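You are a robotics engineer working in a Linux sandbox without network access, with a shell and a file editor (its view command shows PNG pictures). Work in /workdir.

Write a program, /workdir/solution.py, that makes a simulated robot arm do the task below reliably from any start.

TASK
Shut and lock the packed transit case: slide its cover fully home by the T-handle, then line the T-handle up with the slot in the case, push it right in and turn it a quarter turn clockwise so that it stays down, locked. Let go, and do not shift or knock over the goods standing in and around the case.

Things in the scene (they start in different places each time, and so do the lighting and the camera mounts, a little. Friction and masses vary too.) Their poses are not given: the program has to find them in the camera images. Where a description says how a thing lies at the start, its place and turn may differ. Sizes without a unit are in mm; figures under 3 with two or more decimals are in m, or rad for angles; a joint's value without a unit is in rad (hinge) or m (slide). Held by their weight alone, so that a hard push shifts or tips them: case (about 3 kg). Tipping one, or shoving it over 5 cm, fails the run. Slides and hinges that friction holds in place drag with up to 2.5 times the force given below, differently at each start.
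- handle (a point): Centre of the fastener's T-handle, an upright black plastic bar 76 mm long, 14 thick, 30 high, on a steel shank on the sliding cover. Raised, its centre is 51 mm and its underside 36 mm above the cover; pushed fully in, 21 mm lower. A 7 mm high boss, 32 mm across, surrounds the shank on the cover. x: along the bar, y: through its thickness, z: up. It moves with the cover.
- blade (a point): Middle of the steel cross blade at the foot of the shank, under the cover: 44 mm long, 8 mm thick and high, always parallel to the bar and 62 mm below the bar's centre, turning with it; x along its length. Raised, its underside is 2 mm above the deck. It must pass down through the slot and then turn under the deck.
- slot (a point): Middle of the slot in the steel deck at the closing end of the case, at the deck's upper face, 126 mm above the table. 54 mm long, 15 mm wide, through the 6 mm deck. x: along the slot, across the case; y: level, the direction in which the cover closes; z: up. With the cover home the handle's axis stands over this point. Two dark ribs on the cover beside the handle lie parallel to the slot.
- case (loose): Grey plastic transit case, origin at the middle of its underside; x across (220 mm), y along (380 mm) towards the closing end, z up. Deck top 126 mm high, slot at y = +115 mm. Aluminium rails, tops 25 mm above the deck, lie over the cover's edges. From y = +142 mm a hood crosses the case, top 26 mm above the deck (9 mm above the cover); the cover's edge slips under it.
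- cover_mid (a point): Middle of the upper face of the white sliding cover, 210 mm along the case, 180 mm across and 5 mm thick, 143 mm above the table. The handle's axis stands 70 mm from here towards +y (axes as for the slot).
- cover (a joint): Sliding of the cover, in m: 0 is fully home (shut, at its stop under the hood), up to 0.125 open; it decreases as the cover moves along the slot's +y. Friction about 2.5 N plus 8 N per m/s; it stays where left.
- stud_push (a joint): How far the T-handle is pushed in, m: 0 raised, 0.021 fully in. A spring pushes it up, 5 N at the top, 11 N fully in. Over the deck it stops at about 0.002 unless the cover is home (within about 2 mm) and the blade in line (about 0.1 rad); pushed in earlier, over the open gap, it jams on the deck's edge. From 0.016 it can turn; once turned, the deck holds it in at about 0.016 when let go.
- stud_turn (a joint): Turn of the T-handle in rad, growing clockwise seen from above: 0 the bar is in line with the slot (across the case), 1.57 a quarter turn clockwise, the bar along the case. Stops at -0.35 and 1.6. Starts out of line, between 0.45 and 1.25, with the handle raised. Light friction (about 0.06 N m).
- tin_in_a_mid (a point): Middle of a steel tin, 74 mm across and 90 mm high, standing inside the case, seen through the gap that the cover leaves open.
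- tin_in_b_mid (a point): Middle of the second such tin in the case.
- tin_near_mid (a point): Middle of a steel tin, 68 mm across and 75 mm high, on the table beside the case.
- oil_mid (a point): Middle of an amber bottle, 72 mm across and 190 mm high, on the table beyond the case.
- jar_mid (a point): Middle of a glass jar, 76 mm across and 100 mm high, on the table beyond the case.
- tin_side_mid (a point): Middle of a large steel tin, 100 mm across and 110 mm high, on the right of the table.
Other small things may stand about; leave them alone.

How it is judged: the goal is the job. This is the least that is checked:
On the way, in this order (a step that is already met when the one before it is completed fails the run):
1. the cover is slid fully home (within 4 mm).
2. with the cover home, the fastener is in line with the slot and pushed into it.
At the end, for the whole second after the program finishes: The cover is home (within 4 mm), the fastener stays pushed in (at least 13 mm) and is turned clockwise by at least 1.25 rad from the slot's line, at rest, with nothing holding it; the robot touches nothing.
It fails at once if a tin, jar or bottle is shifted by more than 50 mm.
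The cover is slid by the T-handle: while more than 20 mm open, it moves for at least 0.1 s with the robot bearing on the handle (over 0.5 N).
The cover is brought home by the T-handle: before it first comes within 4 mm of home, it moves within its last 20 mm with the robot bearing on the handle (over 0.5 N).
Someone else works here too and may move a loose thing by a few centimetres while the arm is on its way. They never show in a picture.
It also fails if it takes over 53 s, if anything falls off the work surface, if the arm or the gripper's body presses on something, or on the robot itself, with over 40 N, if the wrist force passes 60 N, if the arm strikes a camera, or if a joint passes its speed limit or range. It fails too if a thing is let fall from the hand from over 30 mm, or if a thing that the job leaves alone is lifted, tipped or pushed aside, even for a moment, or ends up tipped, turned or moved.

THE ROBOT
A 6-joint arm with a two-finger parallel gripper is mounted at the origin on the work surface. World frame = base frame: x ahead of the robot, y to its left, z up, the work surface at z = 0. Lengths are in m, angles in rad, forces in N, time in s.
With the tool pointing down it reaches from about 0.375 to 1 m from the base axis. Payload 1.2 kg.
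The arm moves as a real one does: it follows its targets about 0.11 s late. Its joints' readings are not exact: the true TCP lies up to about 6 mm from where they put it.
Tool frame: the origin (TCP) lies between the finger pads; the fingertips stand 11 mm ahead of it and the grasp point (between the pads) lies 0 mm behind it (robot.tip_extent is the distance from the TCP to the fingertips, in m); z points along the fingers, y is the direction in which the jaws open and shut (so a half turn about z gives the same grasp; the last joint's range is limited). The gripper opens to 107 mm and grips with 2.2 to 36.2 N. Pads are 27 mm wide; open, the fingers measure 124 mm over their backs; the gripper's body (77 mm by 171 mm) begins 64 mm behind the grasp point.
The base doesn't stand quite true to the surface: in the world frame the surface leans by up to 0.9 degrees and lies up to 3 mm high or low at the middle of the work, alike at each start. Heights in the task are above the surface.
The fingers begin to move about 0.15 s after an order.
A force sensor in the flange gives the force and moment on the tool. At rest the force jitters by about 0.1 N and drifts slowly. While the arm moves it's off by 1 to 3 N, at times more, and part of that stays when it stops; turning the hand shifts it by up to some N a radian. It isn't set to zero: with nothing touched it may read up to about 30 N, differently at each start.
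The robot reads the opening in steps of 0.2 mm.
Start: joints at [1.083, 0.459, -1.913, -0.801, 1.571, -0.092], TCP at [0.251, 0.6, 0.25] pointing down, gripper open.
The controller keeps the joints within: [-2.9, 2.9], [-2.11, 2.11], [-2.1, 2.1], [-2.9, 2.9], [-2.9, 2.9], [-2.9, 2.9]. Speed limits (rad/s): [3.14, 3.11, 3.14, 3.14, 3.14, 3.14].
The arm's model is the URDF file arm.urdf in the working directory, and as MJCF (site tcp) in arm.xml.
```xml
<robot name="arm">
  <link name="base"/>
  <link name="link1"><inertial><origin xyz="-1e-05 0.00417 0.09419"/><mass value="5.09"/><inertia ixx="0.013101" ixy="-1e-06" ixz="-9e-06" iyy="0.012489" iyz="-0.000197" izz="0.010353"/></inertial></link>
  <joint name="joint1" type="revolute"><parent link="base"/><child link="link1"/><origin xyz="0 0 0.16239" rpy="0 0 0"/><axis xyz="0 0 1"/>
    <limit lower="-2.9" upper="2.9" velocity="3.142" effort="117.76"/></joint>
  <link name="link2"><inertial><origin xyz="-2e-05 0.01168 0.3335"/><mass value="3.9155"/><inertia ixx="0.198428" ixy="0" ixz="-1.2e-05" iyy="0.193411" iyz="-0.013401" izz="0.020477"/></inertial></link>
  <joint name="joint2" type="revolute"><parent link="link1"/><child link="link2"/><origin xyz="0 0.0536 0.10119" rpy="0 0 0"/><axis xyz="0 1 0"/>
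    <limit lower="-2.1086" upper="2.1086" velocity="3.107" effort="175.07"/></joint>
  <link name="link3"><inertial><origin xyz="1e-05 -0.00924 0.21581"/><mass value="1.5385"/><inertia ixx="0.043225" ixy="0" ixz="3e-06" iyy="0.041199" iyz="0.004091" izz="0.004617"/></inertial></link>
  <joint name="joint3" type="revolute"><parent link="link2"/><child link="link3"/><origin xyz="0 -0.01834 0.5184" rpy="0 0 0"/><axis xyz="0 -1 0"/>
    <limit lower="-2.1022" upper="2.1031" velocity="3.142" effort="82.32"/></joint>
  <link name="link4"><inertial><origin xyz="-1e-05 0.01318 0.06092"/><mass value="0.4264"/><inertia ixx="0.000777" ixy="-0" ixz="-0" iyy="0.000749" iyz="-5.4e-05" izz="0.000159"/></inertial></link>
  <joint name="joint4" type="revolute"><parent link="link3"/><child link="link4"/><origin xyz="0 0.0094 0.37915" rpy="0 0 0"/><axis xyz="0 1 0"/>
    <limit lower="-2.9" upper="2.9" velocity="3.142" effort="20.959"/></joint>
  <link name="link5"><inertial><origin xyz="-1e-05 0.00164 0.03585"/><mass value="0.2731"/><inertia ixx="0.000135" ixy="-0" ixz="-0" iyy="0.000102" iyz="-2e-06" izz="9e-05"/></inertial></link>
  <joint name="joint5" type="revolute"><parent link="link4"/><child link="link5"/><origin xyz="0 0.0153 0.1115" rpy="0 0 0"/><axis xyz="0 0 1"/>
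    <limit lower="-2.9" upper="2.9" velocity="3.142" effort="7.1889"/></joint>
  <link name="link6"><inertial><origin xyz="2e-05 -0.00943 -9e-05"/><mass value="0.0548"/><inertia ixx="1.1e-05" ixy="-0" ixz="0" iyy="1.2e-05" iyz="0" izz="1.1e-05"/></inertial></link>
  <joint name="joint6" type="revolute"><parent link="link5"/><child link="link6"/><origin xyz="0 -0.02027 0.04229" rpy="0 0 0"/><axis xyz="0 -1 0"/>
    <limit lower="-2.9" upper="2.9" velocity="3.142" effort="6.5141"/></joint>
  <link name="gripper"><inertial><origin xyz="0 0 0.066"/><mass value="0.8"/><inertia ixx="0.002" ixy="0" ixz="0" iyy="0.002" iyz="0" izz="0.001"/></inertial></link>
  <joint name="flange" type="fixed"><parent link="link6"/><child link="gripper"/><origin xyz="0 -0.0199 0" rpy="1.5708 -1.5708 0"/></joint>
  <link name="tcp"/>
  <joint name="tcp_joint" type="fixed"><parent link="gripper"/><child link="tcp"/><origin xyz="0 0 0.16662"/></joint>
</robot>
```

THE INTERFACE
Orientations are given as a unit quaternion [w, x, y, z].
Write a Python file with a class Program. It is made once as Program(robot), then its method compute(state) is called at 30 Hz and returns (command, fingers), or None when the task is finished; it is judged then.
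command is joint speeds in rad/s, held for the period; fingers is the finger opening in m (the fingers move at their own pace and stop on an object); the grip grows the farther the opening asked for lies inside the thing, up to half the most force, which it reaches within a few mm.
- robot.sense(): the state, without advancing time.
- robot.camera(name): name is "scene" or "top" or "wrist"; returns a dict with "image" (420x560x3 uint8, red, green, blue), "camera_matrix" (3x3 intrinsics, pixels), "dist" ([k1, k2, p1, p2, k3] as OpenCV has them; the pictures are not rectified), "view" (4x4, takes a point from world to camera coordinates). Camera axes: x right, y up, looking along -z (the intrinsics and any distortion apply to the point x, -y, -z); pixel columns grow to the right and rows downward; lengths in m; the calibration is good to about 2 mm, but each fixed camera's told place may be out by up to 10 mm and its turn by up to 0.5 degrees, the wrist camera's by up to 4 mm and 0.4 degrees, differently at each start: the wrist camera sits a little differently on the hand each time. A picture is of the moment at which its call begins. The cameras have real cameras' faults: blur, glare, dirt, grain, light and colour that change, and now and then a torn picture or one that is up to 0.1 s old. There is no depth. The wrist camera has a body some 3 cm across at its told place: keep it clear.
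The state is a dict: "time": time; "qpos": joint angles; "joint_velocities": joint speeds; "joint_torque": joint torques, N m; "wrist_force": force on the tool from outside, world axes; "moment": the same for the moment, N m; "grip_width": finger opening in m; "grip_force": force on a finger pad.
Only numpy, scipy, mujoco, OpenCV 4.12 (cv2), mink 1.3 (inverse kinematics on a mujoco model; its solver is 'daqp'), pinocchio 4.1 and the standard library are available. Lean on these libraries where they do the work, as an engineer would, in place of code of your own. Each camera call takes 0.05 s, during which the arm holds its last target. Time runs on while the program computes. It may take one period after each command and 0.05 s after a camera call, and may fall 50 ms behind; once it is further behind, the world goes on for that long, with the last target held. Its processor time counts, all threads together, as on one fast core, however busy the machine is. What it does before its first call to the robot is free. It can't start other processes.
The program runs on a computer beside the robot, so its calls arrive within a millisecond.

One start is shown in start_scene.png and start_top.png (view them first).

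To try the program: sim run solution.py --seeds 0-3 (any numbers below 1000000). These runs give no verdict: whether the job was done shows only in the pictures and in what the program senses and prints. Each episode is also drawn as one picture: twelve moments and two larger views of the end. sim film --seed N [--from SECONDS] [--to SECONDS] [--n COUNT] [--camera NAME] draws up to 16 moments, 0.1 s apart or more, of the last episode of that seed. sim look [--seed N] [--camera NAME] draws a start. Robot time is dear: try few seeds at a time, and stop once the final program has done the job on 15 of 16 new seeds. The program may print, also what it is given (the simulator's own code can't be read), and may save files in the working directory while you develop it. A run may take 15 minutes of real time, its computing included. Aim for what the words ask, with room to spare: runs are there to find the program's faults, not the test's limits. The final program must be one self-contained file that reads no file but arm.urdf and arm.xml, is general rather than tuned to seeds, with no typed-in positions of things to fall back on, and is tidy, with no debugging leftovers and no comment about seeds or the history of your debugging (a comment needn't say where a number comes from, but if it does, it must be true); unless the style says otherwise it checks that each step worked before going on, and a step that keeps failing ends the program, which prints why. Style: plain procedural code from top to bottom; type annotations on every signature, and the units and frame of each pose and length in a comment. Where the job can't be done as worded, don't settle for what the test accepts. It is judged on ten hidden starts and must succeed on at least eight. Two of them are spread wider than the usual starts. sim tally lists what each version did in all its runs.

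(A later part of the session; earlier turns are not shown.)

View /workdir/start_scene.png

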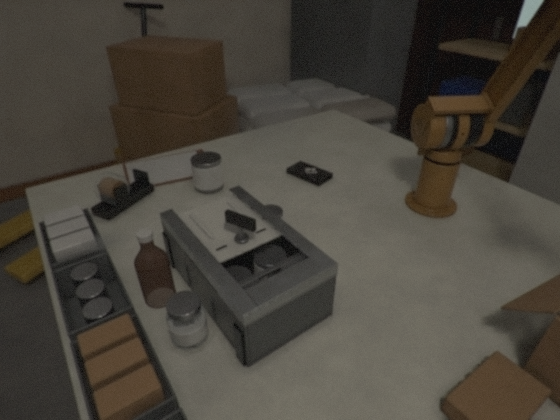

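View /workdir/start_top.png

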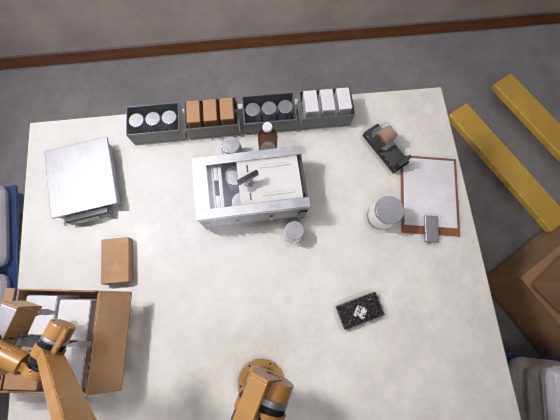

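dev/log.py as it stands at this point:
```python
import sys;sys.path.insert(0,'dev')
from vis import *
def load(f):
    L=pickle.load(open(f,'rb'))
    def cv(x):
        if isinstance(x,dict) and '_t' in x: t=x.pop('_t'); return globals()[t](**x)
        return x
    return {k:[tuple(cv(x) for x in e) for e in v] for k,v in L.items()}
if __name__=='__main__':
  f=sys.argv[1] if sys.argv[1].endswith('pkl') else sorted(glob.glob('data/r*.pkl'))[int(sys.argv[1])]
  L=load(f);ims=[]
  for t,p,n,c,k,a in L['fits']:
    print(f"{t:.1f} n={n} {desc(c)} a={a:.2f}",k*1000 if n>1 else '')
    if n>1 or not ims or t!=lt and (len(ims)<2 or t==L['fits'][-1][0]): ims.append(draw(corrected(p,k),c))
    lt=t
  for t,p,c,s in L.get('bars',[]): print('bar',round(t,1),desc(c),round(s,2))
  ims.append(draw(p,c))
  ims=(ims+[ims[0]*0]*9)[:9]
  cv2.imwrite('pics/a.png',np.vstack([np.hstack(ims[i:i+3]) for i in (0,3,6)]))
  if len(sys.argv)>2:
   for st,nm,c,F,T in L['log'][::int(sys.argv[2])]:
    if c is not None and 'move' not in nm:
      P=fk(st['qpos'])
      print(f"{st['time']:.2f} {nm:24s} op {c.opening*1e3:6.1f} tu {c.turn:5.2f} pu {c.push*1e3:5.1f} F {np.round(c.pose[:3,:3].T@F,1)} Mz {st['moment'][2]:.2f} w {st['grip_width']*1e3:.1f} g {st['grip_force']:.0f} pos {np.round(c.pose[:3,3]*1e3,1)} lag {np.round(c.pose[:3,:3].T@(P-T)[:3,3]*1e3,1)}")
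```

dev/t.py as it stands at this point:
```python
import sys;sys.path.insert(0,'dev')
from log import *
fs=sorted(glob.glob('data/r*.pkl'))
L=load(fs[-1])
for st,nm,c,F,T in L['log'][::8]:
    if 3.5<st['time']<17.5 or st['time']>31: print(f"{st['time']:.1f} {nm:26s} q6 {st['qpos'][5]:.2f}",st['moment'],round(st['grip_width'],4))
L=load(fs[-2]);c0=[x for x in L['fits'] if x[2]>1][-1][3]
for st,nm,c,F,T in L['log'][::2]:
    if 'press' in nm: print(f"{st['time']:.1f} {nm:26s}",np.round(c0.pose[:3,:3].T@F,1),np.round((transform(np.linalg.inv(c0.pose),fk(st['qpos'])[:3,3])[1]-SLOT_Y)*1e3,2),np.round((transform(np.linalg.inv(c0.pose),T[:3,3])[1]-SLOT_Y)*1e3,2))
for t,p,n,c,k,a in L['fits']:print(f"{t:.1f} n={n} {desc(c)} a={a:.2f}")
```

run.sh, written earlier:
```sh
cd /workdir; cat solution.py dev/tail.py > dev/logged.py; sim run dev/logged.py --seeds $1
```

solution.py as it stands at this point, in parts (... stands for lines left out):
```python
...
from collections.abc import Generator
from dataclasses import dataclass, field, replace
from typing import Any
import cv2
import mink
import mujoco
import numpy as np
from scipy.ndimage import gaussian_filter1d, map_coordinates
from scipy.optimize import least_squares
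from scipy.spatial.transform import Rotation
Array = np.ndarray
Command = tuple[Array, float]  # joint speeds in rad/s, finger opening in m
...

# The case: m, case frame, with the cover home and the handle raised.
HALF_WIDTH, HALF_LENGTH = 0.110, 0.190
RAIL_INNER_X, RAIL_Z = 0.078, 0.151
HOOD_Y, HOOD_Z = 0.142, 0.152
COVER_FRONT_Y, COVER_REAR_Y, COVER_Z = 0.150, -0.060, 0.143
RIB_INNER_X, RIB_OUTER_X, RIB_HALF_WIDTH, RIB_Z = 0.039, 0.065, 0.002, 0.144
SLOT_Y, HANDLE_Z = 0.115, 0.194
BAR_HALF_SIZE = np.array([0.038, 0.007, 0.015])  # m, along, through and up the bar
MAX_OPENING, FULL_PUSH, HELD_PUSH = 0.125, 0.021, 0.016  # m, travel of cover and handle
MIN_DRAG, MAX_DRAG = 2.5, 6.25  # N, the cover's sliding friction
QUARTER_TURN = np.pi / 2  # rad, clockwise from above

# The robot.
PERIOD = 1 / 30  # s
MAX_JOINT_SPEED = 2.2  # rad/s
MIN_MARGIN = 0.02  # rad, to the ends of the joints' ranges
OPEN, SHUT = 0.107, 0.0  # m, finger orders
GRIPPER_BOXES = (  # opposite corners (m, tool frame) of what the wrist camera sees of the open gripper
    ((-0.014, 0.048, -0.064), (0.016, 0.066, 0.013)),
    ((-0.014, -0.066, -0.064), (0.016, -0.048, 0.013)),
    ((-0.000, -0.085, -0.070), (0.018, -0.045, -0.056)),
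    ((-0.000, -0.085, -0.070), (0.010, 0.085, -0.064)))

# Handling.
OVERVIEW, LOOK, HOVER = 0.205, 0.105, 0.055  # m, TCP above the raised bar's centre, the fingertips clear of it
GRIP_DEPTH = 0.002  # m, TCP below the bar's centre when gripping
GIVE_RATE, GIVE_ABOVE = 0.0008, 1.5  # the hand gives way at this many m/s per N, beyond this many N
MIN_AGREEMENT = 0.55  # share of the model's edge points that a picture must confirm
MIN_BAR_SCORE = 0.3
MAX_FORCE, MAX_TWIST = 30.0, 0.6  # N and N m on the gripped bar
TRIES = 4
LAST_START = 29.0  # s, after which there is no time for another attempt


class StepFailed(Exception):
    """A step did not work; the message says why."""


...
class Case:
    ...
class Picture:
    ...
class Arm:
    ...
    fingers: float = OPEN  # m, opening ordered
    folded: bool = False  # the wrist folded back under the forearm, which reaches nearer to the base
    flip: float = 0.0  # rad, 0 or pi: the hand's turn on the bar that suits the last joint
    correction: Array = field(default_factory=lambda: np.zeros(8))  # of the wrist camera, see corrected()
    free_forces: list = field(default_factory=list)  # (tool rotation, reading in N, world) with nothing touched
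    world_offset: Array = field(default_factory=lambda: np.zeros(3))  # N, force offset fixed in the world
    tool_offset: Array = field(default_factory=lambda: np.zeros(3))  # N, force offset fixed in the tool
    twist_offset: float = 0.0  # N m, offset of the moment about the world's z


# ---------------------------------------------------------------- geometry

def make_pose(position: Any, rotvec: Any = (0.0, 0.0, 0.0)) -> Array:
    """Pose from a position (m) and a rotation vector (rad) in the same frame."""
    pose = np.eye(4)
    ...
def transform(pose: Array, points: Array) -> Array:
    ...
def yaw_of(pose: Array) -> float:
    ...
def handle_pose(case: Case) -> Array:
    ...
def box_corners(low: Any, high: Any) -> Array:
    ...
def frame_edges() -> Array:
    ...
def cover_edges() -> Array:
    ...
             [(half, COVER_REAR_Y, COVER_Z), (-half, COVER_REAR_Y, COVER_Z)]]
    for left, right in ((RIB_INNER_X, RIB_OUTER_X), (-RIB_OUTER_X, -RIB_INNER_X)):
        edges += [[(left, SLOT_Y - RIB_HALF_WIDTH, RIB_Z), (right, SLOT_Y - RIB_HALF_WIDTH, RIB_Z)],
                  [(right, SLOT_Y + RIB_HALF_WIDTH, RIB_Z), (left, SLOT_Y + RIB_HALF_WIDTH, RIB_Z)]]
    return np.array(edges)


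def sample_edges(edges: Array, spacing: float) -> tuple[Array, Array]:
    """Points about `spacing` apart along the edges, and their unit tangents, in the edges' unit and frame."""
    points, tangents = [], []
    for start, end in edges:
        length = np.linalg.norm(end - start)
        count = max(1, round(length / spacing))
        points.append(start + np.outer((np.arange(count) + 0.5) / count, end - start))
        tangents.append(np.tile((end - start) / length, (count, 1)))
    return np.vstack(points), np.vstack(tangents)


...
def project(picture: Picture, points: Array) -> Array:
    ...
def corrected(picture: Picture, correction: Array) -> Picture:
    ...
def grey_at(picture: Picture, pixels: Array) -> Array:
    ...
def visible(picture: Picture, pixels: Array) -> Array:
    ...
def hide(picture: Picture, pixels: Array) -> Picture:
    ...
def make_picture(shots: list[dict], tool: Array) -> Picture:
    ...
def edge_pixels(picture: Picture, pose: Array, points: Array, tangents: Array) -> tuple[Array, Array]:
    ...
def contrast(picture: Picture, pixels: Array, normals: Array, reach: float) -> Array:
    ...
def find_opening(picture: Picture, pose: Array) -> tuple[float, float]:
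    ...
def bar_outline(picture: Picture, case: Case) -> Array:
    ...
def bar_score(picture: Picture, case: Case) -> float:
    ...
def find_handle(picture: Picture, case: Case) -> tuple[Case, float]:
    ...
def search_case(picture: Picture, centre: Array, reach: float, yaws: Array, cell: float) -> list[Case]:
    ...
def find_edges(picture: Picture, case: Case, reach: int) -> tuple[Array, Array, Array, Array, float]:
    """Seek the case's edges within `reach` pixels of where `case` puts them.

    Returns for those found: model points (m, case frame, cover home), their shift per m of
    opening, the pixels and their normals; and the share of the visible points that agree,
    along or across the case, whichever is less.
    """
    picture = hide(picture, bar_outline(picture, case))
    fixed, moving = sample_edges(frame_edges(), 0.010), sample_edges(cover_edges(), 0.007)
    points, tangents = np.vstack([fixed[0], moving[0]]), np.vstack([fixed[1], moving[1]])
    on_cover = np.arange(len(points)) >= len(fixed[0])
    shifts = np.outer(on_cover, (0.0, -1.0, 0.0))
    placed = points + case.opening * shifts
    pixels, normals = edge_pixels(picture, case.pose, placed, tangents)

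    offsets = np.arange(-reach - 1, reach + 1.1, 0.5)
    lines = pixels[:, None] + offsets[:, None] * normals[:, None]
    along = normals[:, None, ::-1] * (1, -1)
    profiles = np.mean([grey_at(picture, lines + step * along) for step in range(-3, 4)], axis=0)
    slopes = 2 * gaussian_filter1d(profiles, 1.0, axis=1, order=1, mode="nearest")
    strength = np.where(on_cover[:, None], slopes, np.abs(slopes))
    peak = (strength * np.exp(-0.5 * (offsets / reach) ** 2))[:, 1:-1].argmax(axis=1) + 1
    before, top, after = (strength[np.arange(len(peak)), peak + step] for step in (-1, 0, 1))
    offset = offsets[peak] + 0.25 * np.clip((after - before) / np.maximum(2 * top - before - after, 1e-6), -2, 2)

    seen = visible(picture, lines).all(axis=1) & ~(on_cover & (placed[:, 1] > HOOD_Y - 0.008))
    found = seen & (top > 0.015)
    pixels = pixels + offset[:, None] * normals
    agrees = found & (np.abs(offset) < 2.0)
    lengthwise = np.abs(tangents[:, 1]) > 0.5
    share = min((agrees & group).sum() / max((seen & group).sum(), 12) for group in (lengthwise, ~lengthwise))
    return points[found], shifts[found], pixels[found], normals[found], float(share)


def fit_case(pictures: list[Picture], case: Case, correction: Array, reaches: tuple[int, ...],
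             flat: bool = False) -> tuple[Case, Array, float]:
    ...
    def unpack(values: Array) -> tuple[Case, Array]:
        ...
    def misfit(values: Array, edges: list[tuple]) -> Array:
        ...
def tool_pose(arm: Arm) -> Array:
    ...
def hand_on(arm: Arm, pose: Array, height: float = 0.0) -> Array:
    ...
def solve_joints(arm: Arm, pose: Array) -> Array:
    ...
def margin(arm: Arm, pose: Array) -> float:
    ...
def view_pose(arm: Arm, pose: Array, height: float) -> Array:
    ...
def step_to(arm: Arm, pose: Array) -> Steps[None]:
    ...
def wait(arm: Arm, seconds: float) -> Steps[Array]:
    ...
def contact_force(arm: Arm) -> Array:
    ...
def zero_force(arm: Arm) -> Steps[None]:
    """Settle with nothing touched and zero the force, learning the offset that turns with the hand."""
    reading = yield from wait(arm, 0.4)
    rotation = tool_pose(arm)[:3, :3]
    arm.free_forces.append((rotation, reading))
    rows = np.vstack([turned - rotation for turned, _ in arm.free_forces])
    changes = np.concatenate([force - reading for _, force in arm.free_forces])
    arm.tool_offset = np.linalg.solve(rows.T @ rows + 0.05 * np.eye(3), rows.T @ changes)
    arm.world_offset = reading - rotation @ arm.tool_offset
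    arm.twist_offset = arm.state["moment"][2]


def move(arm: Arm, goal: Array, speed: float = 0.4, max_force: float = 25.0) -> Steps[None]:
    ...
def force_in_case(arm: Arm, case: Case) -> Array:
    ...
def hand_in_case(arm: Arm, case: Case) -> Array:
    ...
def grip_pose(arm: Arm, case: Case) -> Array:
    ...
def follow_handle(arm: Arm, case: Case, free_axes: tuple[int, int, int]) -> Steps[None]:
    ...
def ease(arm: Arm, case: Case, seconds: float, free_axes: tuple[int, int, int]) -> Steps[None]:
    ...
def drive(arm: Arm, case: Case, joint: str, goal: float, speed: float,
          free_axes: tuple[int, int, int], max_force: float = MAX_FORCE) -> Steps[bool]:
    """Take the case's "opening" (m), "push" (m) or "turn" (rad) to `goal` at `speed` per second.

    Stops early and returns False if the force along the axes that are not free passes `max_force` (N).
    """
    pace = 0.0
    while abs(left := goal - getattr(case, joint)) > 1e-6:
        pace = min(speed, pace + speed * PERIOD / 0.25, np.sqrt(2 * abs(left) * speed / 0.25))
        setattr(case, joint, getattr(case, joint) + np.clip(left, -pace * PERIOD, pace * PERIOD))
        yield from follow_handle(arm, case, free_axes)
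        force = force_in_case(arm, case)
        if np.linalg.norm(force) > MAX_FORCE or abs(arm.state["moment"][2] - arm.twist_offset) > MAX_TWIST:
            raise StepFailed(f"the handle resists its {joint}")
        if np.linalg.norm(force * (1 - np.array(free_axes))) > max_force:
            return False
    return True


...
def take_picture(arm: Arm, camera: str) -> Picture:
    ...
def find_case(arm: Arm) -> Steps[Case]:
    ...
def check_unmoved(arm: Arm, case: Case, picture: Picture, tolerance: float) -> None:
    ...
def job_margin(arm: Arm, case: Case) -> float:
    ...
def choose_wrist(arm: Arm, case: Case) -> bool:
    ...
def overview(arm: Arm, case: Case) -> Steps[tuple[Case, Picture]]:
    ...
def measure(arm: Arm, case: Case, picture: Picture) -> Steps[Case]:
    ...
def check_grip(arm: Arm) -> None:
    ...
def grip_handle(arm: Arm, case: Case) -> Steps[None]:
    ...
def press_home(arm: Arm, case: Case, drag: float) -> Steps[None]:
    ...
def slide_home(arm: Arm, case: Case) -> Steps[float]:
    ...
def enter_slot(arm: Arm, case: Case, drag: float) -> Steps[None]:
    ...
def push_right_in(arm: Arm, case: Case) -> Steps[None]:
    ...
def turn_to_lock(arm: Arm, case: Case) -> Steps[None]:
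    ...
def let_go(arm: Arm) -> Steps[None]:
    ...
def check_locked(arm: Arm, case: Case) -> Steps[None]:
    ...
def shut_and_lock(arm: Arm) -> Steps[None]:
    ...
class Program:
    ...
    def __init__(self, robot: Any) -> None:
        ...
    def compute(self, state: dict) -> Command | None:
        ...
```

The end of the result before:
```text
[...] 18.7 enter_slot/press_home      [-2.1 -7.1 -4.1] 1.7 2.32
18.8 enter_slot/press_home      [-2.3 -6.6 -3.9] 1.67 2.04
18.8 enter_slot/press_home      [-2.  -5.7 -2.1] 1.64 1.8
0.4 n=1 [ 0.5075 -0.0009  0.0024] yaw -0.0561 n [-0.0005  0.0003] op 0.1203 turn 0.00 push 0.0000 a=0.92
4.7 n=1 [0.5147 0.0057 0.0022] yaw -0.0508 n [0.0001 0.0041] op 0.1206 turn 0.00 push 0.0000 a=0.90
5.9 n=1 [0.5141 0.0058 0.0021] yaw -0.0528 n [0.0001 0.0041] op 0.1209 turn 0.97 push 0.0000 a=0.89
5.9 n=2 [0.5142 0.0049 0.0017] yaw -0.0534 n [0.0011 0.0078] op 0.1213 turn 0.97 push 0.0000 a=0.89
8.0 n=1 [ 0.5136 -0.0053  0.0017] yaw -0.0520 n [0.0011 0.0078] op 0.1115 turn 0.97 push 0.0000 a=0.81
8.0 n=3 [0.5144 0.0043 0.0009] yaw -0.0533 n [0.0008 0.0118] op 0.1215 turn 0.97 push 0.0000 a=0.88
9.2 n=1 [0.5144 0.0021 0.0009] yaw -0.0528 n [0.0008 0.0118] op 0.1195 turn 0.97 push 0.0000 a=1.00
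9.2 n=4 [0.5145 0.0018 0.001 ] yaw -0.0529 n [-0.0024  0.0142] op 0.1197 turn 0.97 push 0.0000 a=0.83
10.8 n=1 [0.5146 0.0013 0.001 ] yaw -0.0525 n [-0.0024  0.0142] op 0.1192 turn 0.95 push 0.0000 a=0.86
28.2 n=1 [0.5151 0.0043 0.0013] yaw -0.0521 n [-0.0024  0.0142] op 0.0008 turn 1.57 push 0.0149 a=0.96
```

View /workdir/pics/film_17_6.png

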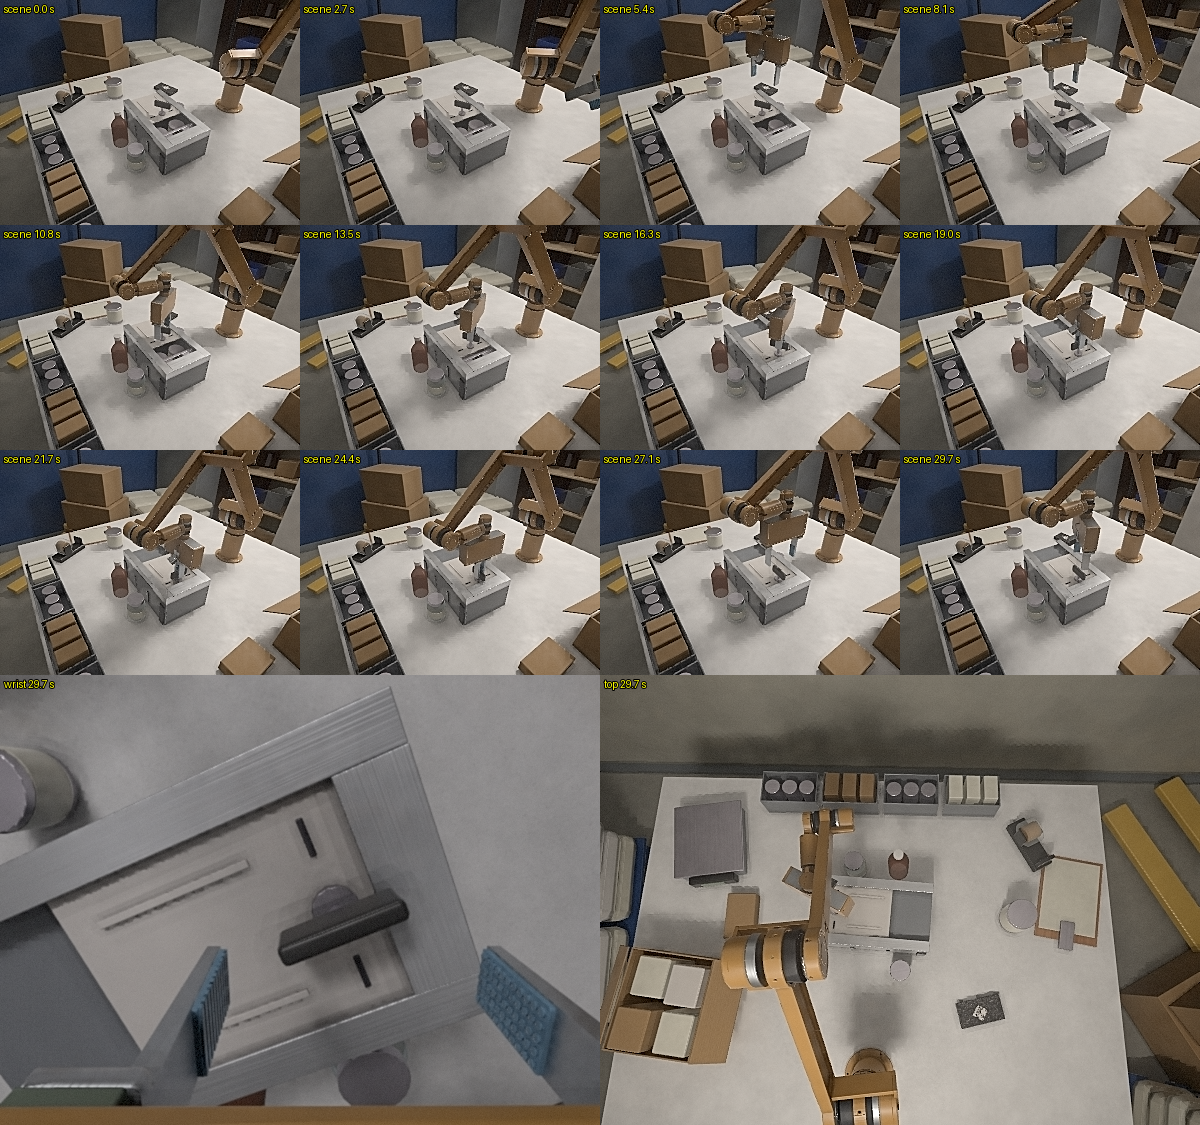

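```bash
cd /workdir; cat > dev/t.py <<'E'
import sys;sys.path.insert(0,'dev')
from log import *
fs=sorted(glob.glob('data/r*.pkl'))
for f in fs:
    L=load(f);t=[e[0]['joint_torque'][5] for e in L['log'] if any(k in e[1] for k in('drive','press','ease'))]
    if t:print(np.round([min(t),max(t)],2))
E
python dev/t.py; python dev/log.py -2 >/dev/null
```

View /workdir/pics/a.png

```text
[-0.28  0.28]
[-0.23  0.23]
[-0.29  0.29]
[-0.26  0.25]
[-0.29  0.29]
[-0.28  0.28]
[-0.25  0.25]
```

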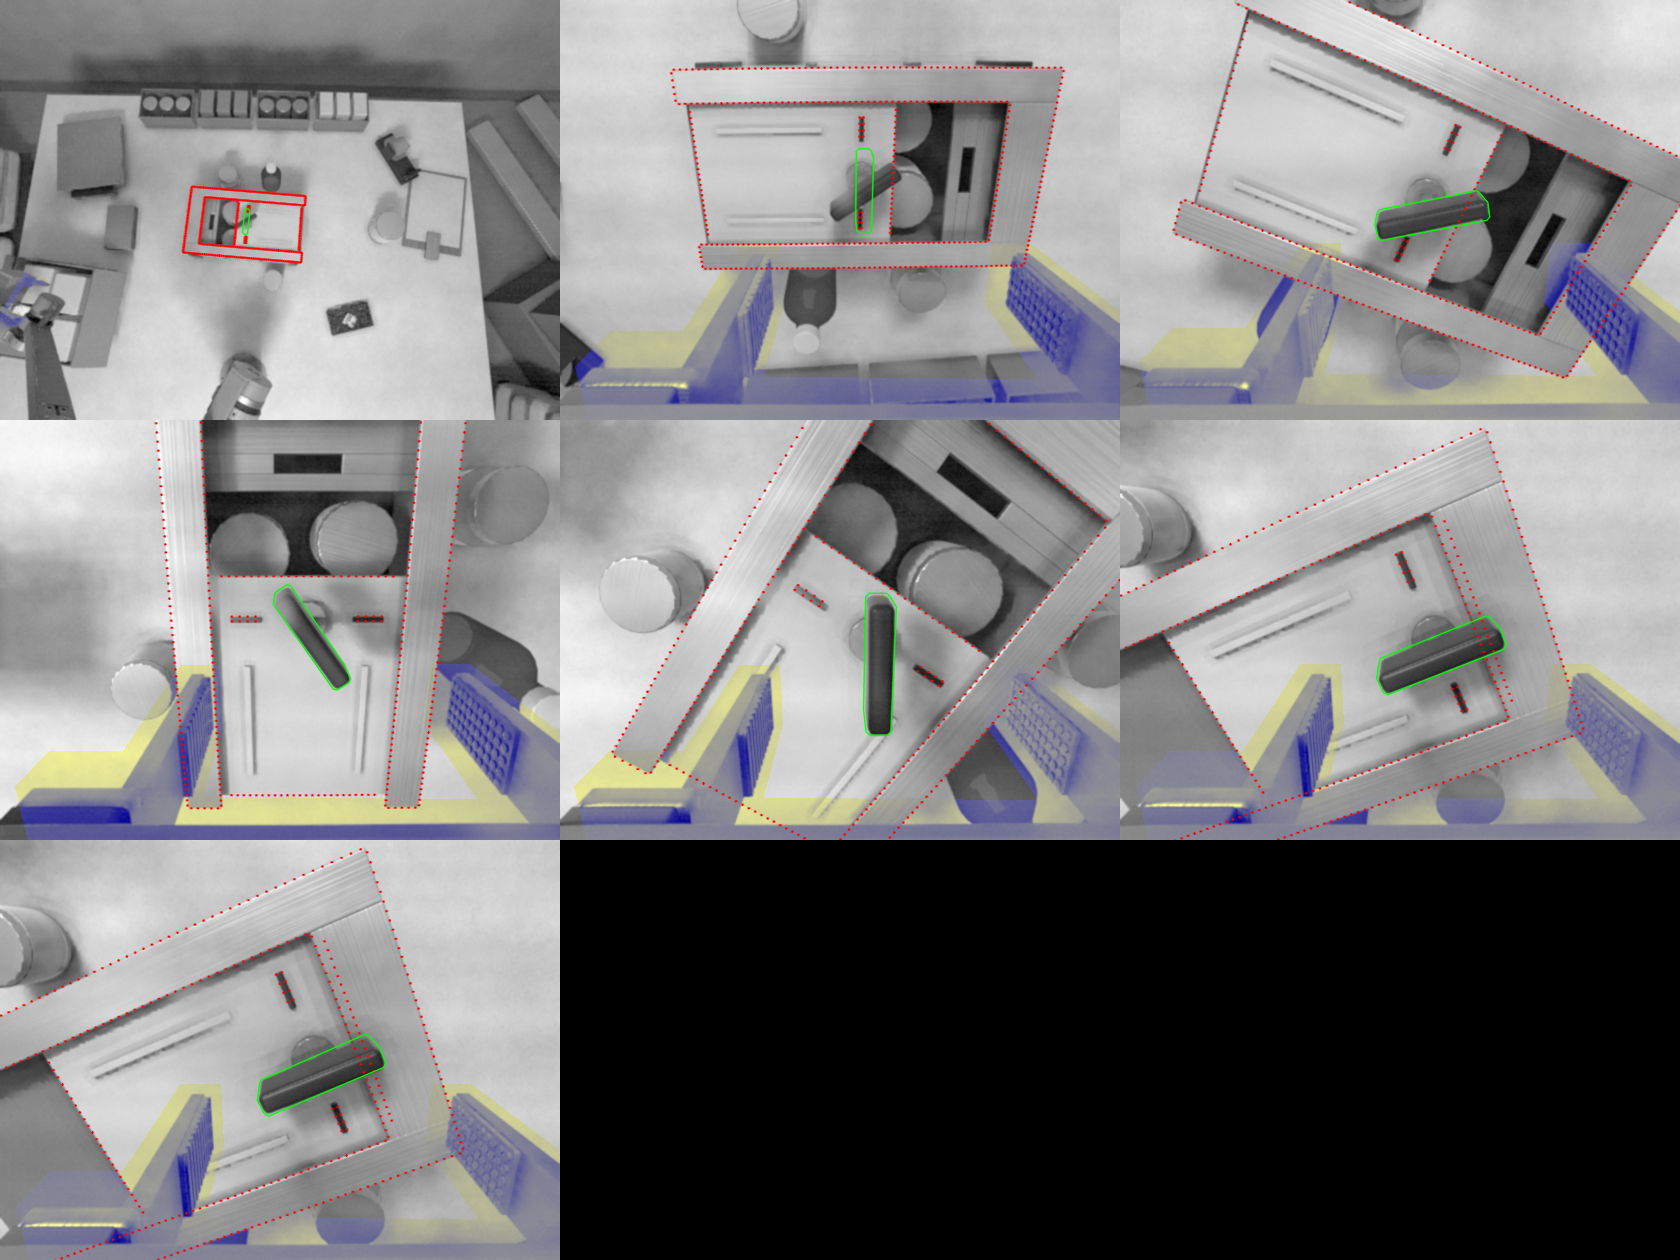

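```bash
cd /workdir; cp solution.py dev/old.py; python - <<'E'
s=open('solution.py').read()
def rep(a,b):
    global s
    assert s.count(a)==1,a
    s=s.replace(a,b)
def between(a,b,new):
    global s
    i=s.index(a);j=s.index(b,i);s=s[:i]+new+s[j:]
rep("    twist_offset: float = 0.0  # N m, offset of the moment about the world's z\n","")
rep('''    arm.twist_offset = arm.state["moment"][2]\n''',"")
rep('''abs(arm.state["moment"][2] - arm.twist_offset)''','''abs(arm.state["joint_torque"][5])''')
rep("MAX_FORCE, MAX_TWIST = 30.0, 0.6  # N and N m on the gripped bar","MAX_FORCE, MAX_TWIST = 30.0, 0.7  # N on the gripped bar, N m at the last joint")
rep("SLOT_Y, HANDLE_Z = 0.115, 0.194","SLOT_Y, SLOT_HALF_LENGTH, SLOT_HALF_WIDTH, DECK_Z = 0.115, 0.027, 0.0075, 0.126\nHANDLE_Z = 0.194")
rep('''def sample_edges''','''def slot_edges() -> Array:
    """The slot's rim (m, case frame). Seen from above, the bright side of each edge lies to its right."""
    corners = np.array([(x * SLOT_HALF_LENGTH, SLOT_Y + y * SLOT_HALF_WIDTH, DECK_Z)
                        for x, y in ((-1, -1), (1, -1), (1, 1), (-1, 1))])
    return np.stack([corners, np.roll(corners, -1, axis=0)], 1)


def sample_edges''')
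between("    fixed, moving =","    shifts = np","""    parts = [sample_edges(frame_edges(), 0.010), sample_edges(cover_edges(), 0.007), sample_edges(slot_edges(), 0.004)]
    points, tangents = np.hstack(parts)
    on_frame, on_cover, on_slot = np.repeat(np.eye(3, dtype=bool), [len(part[0]) for part in parts], axis=1)
""")
rep("np.where(on_cover[:, None], slopes, np.abs(slopes))","np.where(on_frame[:, None], np.abs(slopes), slopes)")
rep("""    seen = visible(picture, lines).all(axis=1) & ~(on_cover & (placed[:, 1] > HOOD_Y - 0.008))
""","""    covered = (on_cover & (placed[:, 1] > HOOD_Y - 0.008)) | (on_slot & (case.opening < 0.060))
    seen = visible(picture, lines).all(axis=1) & ~covered
""")
open('solution.py','w').write(s)
E
cat > dev/refit.py <<'E'
import sys;sys.path.insert(0,'dev')
from log import *
import collections
res=collections.defaultdict(list)
for f in sorted(glob.glob('data/r*.pkl'))[1:]:
    L=load(f);F=L['fits']
    pr=[e for e in L['log'] if 'press' in e[1]]
    if not pr:continue
    J=[x for x in F if x[2]>1][:3];P=[F[1][1]]+[x[1] for x in J]
    c=replace(L['bars'][0][2],push=0);k=np.zeros(8);ag=[]
    for n in (2,3,4):
        a1=fit_case(P[n-1:n],c,k,(14,7,4),True)[2]
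        c,k,a=fit_case(P[:n],c,k,(12,6,3));ag+=[a1,a]
    g=[e for e in L['log'] if 'grip_handle/ease' in e[1]][0];end=[e for e in pr if e[0]['time']<pr[0][0]['time']+2][-1]
    travel=(c.pose[:3,:3].T@(fk(end[0]['qpos'])-fk(g[0]['qpos']))[:3,3])
    print(f[-10:],'travel-opening old %.1f new %.1f'%((travel[1]-J[-1][3].opening)*1e3,(travel[1]-c.opening)*1e3),'handle change',np.round((handle_pose(c)-handle_pose(J[-1][3]))[:3,3]*1e3,1),np.round(ag,2))
    for p in P:
        p=corrected(p,k);pts,sh,px,nr,_=find_edges(p,c,3)
        W=pts+c.opening*sh;u=project(p,transform(c.pose,W))
        for i,(pt,s_) in enumerate(zip(pts,sh)):
            gx=((project(p,transform(c.pose,W[i:i+1]+[.001,0,0]))-u[i])@nr[i])[0];gy=((project(p,transform(c.pose,W[i:i+1]+[0,.001,0]))-u[i])@nr[i])[0]
            d_=(px[i]-u[i])@nr[i]
            if abs(gx)>abs(gy):res['x',round(abs(pt[0]),4),pt[2].round(3)].append(d_/gx*np.sign(pt[0]))
            else:res['y',round(pt[1],4),pt[2].round(3)].append(d_/gy)
for k in sorted(res):print(k[0],k[1],k[2],len(res[k]),np.round(np.percentile(res[k],[15,50,85]),2))
E
python dev/refit.py
```

```text
379434.pkl travel-opening old 0.7 new 0.5 handle change [ 0.1  0.  -0.1] [0.96 0.97 0.86 0.84 0.96 0.87]
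259589.pkl travel-opening old -0.4 new -0.5 handle change [ 0.1  0.  -0.1] [0.93 0.97 0.93 0.92 0.88 0.85]
522637.pkl travel-opening old 0.6 new 0.5 handle change [-0.1  0.1 -0.1] [0.92 0.91 0.98 0.91 0.83 0.85]
238172.pkl travel-opening old -0.3 new -0.3 handle change [-0.1 -0.  -0.1] [0.94 0.93 1.   0.92 0.76 0.8 ]
930186.pkl travel-opening old 2.0 new -0.0 handle change [ 0.3  0.1 -0.3] [0.91 0.88 1.   0.89 0.87 0.87]
091782.pkl travel-opening old 0.4 new 0.3 handle change [-0.1  0.  -0.1] [0.9  0.88 0.99 0.88 0.86 0.86]
x 0.027 0.126 184 [-0.69 -0.35 -0.1 ]
x 0.078 0.151 1306 [-0.64  0.12  0.58]
x 0.11 0.151 1230 [-0.73 -0.18  0.23]
y -0.19 0.151 43 [-0.48 -0.03  0.67]
y -0.06 0.143 294 [-0.49 -0.13  0.04]
y 0.1075 0.126 320 [0.22 0.51 0.73]
y 0.113 0.144 179 [-0.91 -0.45 -0.15]
y 0.117 0.144 182 [-0.32 -0.08  0.17]
y 0.1225 0.126 318 [-0.88 -0.51 -0.2 ]
y 0.142 0.152 330 [-2.46 -0.31  0.22]
y 0.15 0.143 430 [0.05 0.38 0.83]
y 0.19 0.151 252 [-0.28  0.15  0.74]
```

```bash
cd /workdir; sed -i 's/^LAST_START = 29.0/LAST_START = 28.0/' solution.py; cat > dev/shift.py <<'E'
import sys;sys.path.insert(0,'dev')
from log import *
from types import SimpleNamespace as N
rng=np.random.default_rng(0);miss=n=0;bad=m2=0
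for f in sorted(glob.glob('data/r*.pkl'))[1:]:
    L=load(f);F=L['fits']
    J=[x for x in F if x[2]>1][:3]
    if len(J)<3:continue
    c,k=J[-1][3:5];i=[x[0] for x in F].index(J[-1][0])+2
    for p,tol in [(x[1],.012) for x in J]+[(F[i][1],.005)]:
        for _ in range(12):
            a=rng.choice([rng.uniform(0,6.28),np.pi/2,-np.pi/2]);r=rng.uniform(.018,.05)
            w=replace(c,pose=c.pose@make_pose((r*np.cos(a),r*np.sin(a),0)));n+=1
            try: check_unmoved(N(correction=k),w,p,tol);miss+=1;print('missed',f[-10:],tol,round(a,2),round(r,3))
            except StepFailed: pass
    p=F[1][1]
    for _ in range(6):
        ce=c.pose[:3,3]+[*rng.uniform(-.06,.06,2),0];y=yaw_of(c.pose)+rng.uniform(-.3,.3)
        g=search_case(p,ce,.08,y+np.radians(np.arange(-24,25,2)),.003)[0];s,_,a=fit_case([p],g,np.zeros(8),(8,4,3));m2+=1
        e=np.linalg.norm((handle_pose(s)-handle_pose(c))[:2,3])
        if e>.008 or a<.55:bad+=1;print('search',f[-10:],e,a)
print(miss,n,bad,m2)
E
python dev/shift.py; bash dev/run.sh 5,7-11; python dev/summ.py 6
```

View /workdir/pics/a.png

```text
missed 379434.pkl 0.012 0.21 0.041
missed 379434.pkl 0.012 0.18 0.039
missed 259589.pkl 0.005 -1.57 0.044
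missed 367323.pkl 0.012 1.25 0.019
missed 367323.pkl 0.005 0.52 0.035
missed 522637.pkl 0.012 5.91 0.026
missed 522637.pkl 0.005 1.57 0.032
missed 238172.pkl 0.012 1.99 0.027
missed 238172.pkl 0.005 1.57 0.043
missed 238172.pkl 0.005 1.57 0.045
missed 238172.pkl 0.005 0.06 0.031
missed 091782.pkl 0.012 0.1 0.036
missed 091782.pkl 0.012 1.57 0.046
missed 091782.pkl 0.012 1.57 0.045
missed 091782.pkl 0.012 1.57 0.046
missed 091782.pkl 0.012 1.57 0.046
missed 091782.pkl 0.005 0.0 0.033
missed 091782.pkl 0.005 1.57 0.027
18 336 0 42
seed 5: ran (28.66 s, 1.14 s of it while the program computed)
  peaks (forces smoothed over 0.04 s; joint_speed as a share of its limit): {'wrist_N': 15.48, 'joint_speed': 0.7}
  printed:
    Shut and locked: cover 0.2 mm open, handle 15 mm in, turned 1.56 rad.
    /workdir/data/r1799223872327414018.pkl
seed 7: ran (30.02 s, 1.0 s of it while the program computed)
  peaks (forces smoothed over 0.04 s; joint_speed as a share of its limit): {'wrist_N': 16.31, 'joint_speed': 0.7}
  printed:
    Shut and locked: cover 0.1 mm open, handle 17 mm in, turned 1.56 rad.
    /workdir/data/r1799223880425302812.pkl
seed 8: ran (28.54 s, 1.06 s of it while the program computed)
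  peaks (forces smoothed over 0.04 s; joint_speed as a share of its limit): {'wrist_N': 17.95, 'joint_speed': 0.7}
  printed:
    Shut and locked: cover -0.1 mm open, handle 16 mm in, turned 1.56 rad.
    /workdir/data/r1799223878076082591.pkl
seed 9: ran (29.5 s, 1.18 s of it while the program computed)
  peaks (forces smoothed over 0.04 s; joint_speed as a share of its limit): {'wrist_N': 16.53, 'joint_speed': 0.7}
  printed:
    Shut and locked: cover -0.1 mm open, handle 20 mm in, turned 1.56 rad.
    /workdir/data/r1799223879231388435.pkl
seed 10: ran (28.89 s, 1.24 s of it while the program computed)
  peaks (forces smoothed over 0.04 s; joint_speed as a share of its limit): {'wrist_N': 15.2, 'joint_speed': 0.7}
  printed:
    Shut and locked: cover 0.0 mm open, handle 16 mm in, turned 1.56 rad.
    /workdir/data/r1799223914632019292.pkl
seed 11: ran (29.11 s, 1.36 s of it while the program computed)
  peaks (forces smoothed over 0.04 s; joint_speed as a share of its limit): {'wrist_N': 17.83, 'joint_speed': 0.7}
  printed:
    Shut and locked: cover -0.0 mm open, handle 15 mm in, turned 1.58 rad.
    /workdir/data/r1799223918178193666.pkl
seed 5 drawn, picture: /workdir/pics/film_23_5.png
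seed 7 drawn, picture: /workdir/pics/film_23_7.png
seed 8 drawn, picture: /workdir/pics/film_23_8.png
seed 9 drawn, picture: /workdir/pics/film_23_9.png
seed 10 drawn, picture: /workdir/pics/film_23_10.png
seed 11 drawn, picture: /workdir/pics/film_23_11.png
6 run
27414018.pkl agree 0.94 0.87 0.91 0.89 1.00 0.89 0.85 0.86 0.79 0.91 | bars (0.76,0,0.71) (0.73,0,0.50) (1.56,15,0.68)
    [ 0.5178  0.0891 -0.0029] yaw -0.1460 n [0.0034 0.0113] op 0.0681 turn 0.76 push 0.0000 [-1.5  2.8 -0.2 -0.5 -0.6 -2.6 -1.2  3.8]
    top err [-1.1 -3.7] grasp chk [ 0.  -0.1] end shift [ 0.2 -0. ] 0.0011
76082591.pkl agree 0.95 1.00 0.91 0.94 0.99 0.95 0.90 0.90 0.95 0.95 | bars (0.76,2,0.91) (0.74,-4,0.70) (1.56,16,0.79)
    [ 0.6083  0.2041 -0.0022] yaw 0.1523 n [0.0016 0.0115] op 0.1151 turn 0.76 push 0.0000 [ 1.2 -0.6 -0.2  2.  -3.3 -1.5  5.2  2.1]
    top err [-0.2 -9.3] grasp chk [ 0.  -0.2] end shift [ 0.6 -0.2] 0.0007
31388435.pkl agree 0.90 0.95 0.98 0.96 0.99 0.96 0.89 0.87 0.83 0.93 | bars (1.19,0,0.85) (1.16,2,0.52) (1.56,20,0.65)
    [ 0.5441 -0.1051  0.0028] yaw 0.3199 n [0.0047 0.0136] op 0.1061 turn 1.19 push 0.0000 [-2.1  1.2 -1.4 -0.7 -1.3  1.5 -2.   1.7]
    top err [8.5 2.1] grasp chk [0.4 0.1] end shift [ 0.4 -0.1] -0.0005
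25302812.pkl agree 0.94 0.90 0.90 0.91 1.00 0.90 0.93 0.90 0.94 0.97 | bars (1.20,-2,0.60) (1.16,2,0.87) (1.56,17,0.87)
    [ 0.5029  0.0022 -0.0006] yaw -0.0511 n [0.0027 0.0111] op 0.0822 turn 1.20 push 0.0000 [ 0.3  0.6  0.1  4.5 -0.8 -0.4 -1.8  1.3]
    top err [-4.  -4.6] grasp chk [-0.  0.] end shift [0.8 5.5] 0.0009
32019292.pkl agree 0.90 0.88 0.88 0.88 0.95 0.88 0.85 0.85 0.84 0.85 | bars (0.54,-1,0.73) (0.55,0,0.68) (1.56,16,0.68)
    [ 0.5906 -0.0593 -0.0015] yaw -0.0189 n [0.0038 0.0119] op 0.0943 turn 0.54 push 0.0000 [ 2.1 -1.4 -1.8  1.2  0.7  0.7  0.7  3.8]
    top err [-2.8 -2.7] grasp chk [-0.  -0.2] end shift [0.3 0.2] 0.0011
78193666.pkl agree 0.91 0.98 0.96 0.97 0.97 0.95 0.83 0.85 0.90 0.85 | bars (1.12,-6,0.69) (1.17,1,0.51) (1.58,15,0.64)
    [ 0.6333  0.0187 -0.0029] yaw -0.5071 n [0.0067 0.0124] op 0.0730 turn 1.12 push 0.0000 [-0.5 -2.5 -0.6  2.9 -7.1 -2.5  3.7 -1.1]
    top err [-14.3  -2. ] grasp chk [-0.3  0. ] end shift [0.5 0. ] -0.0008
```

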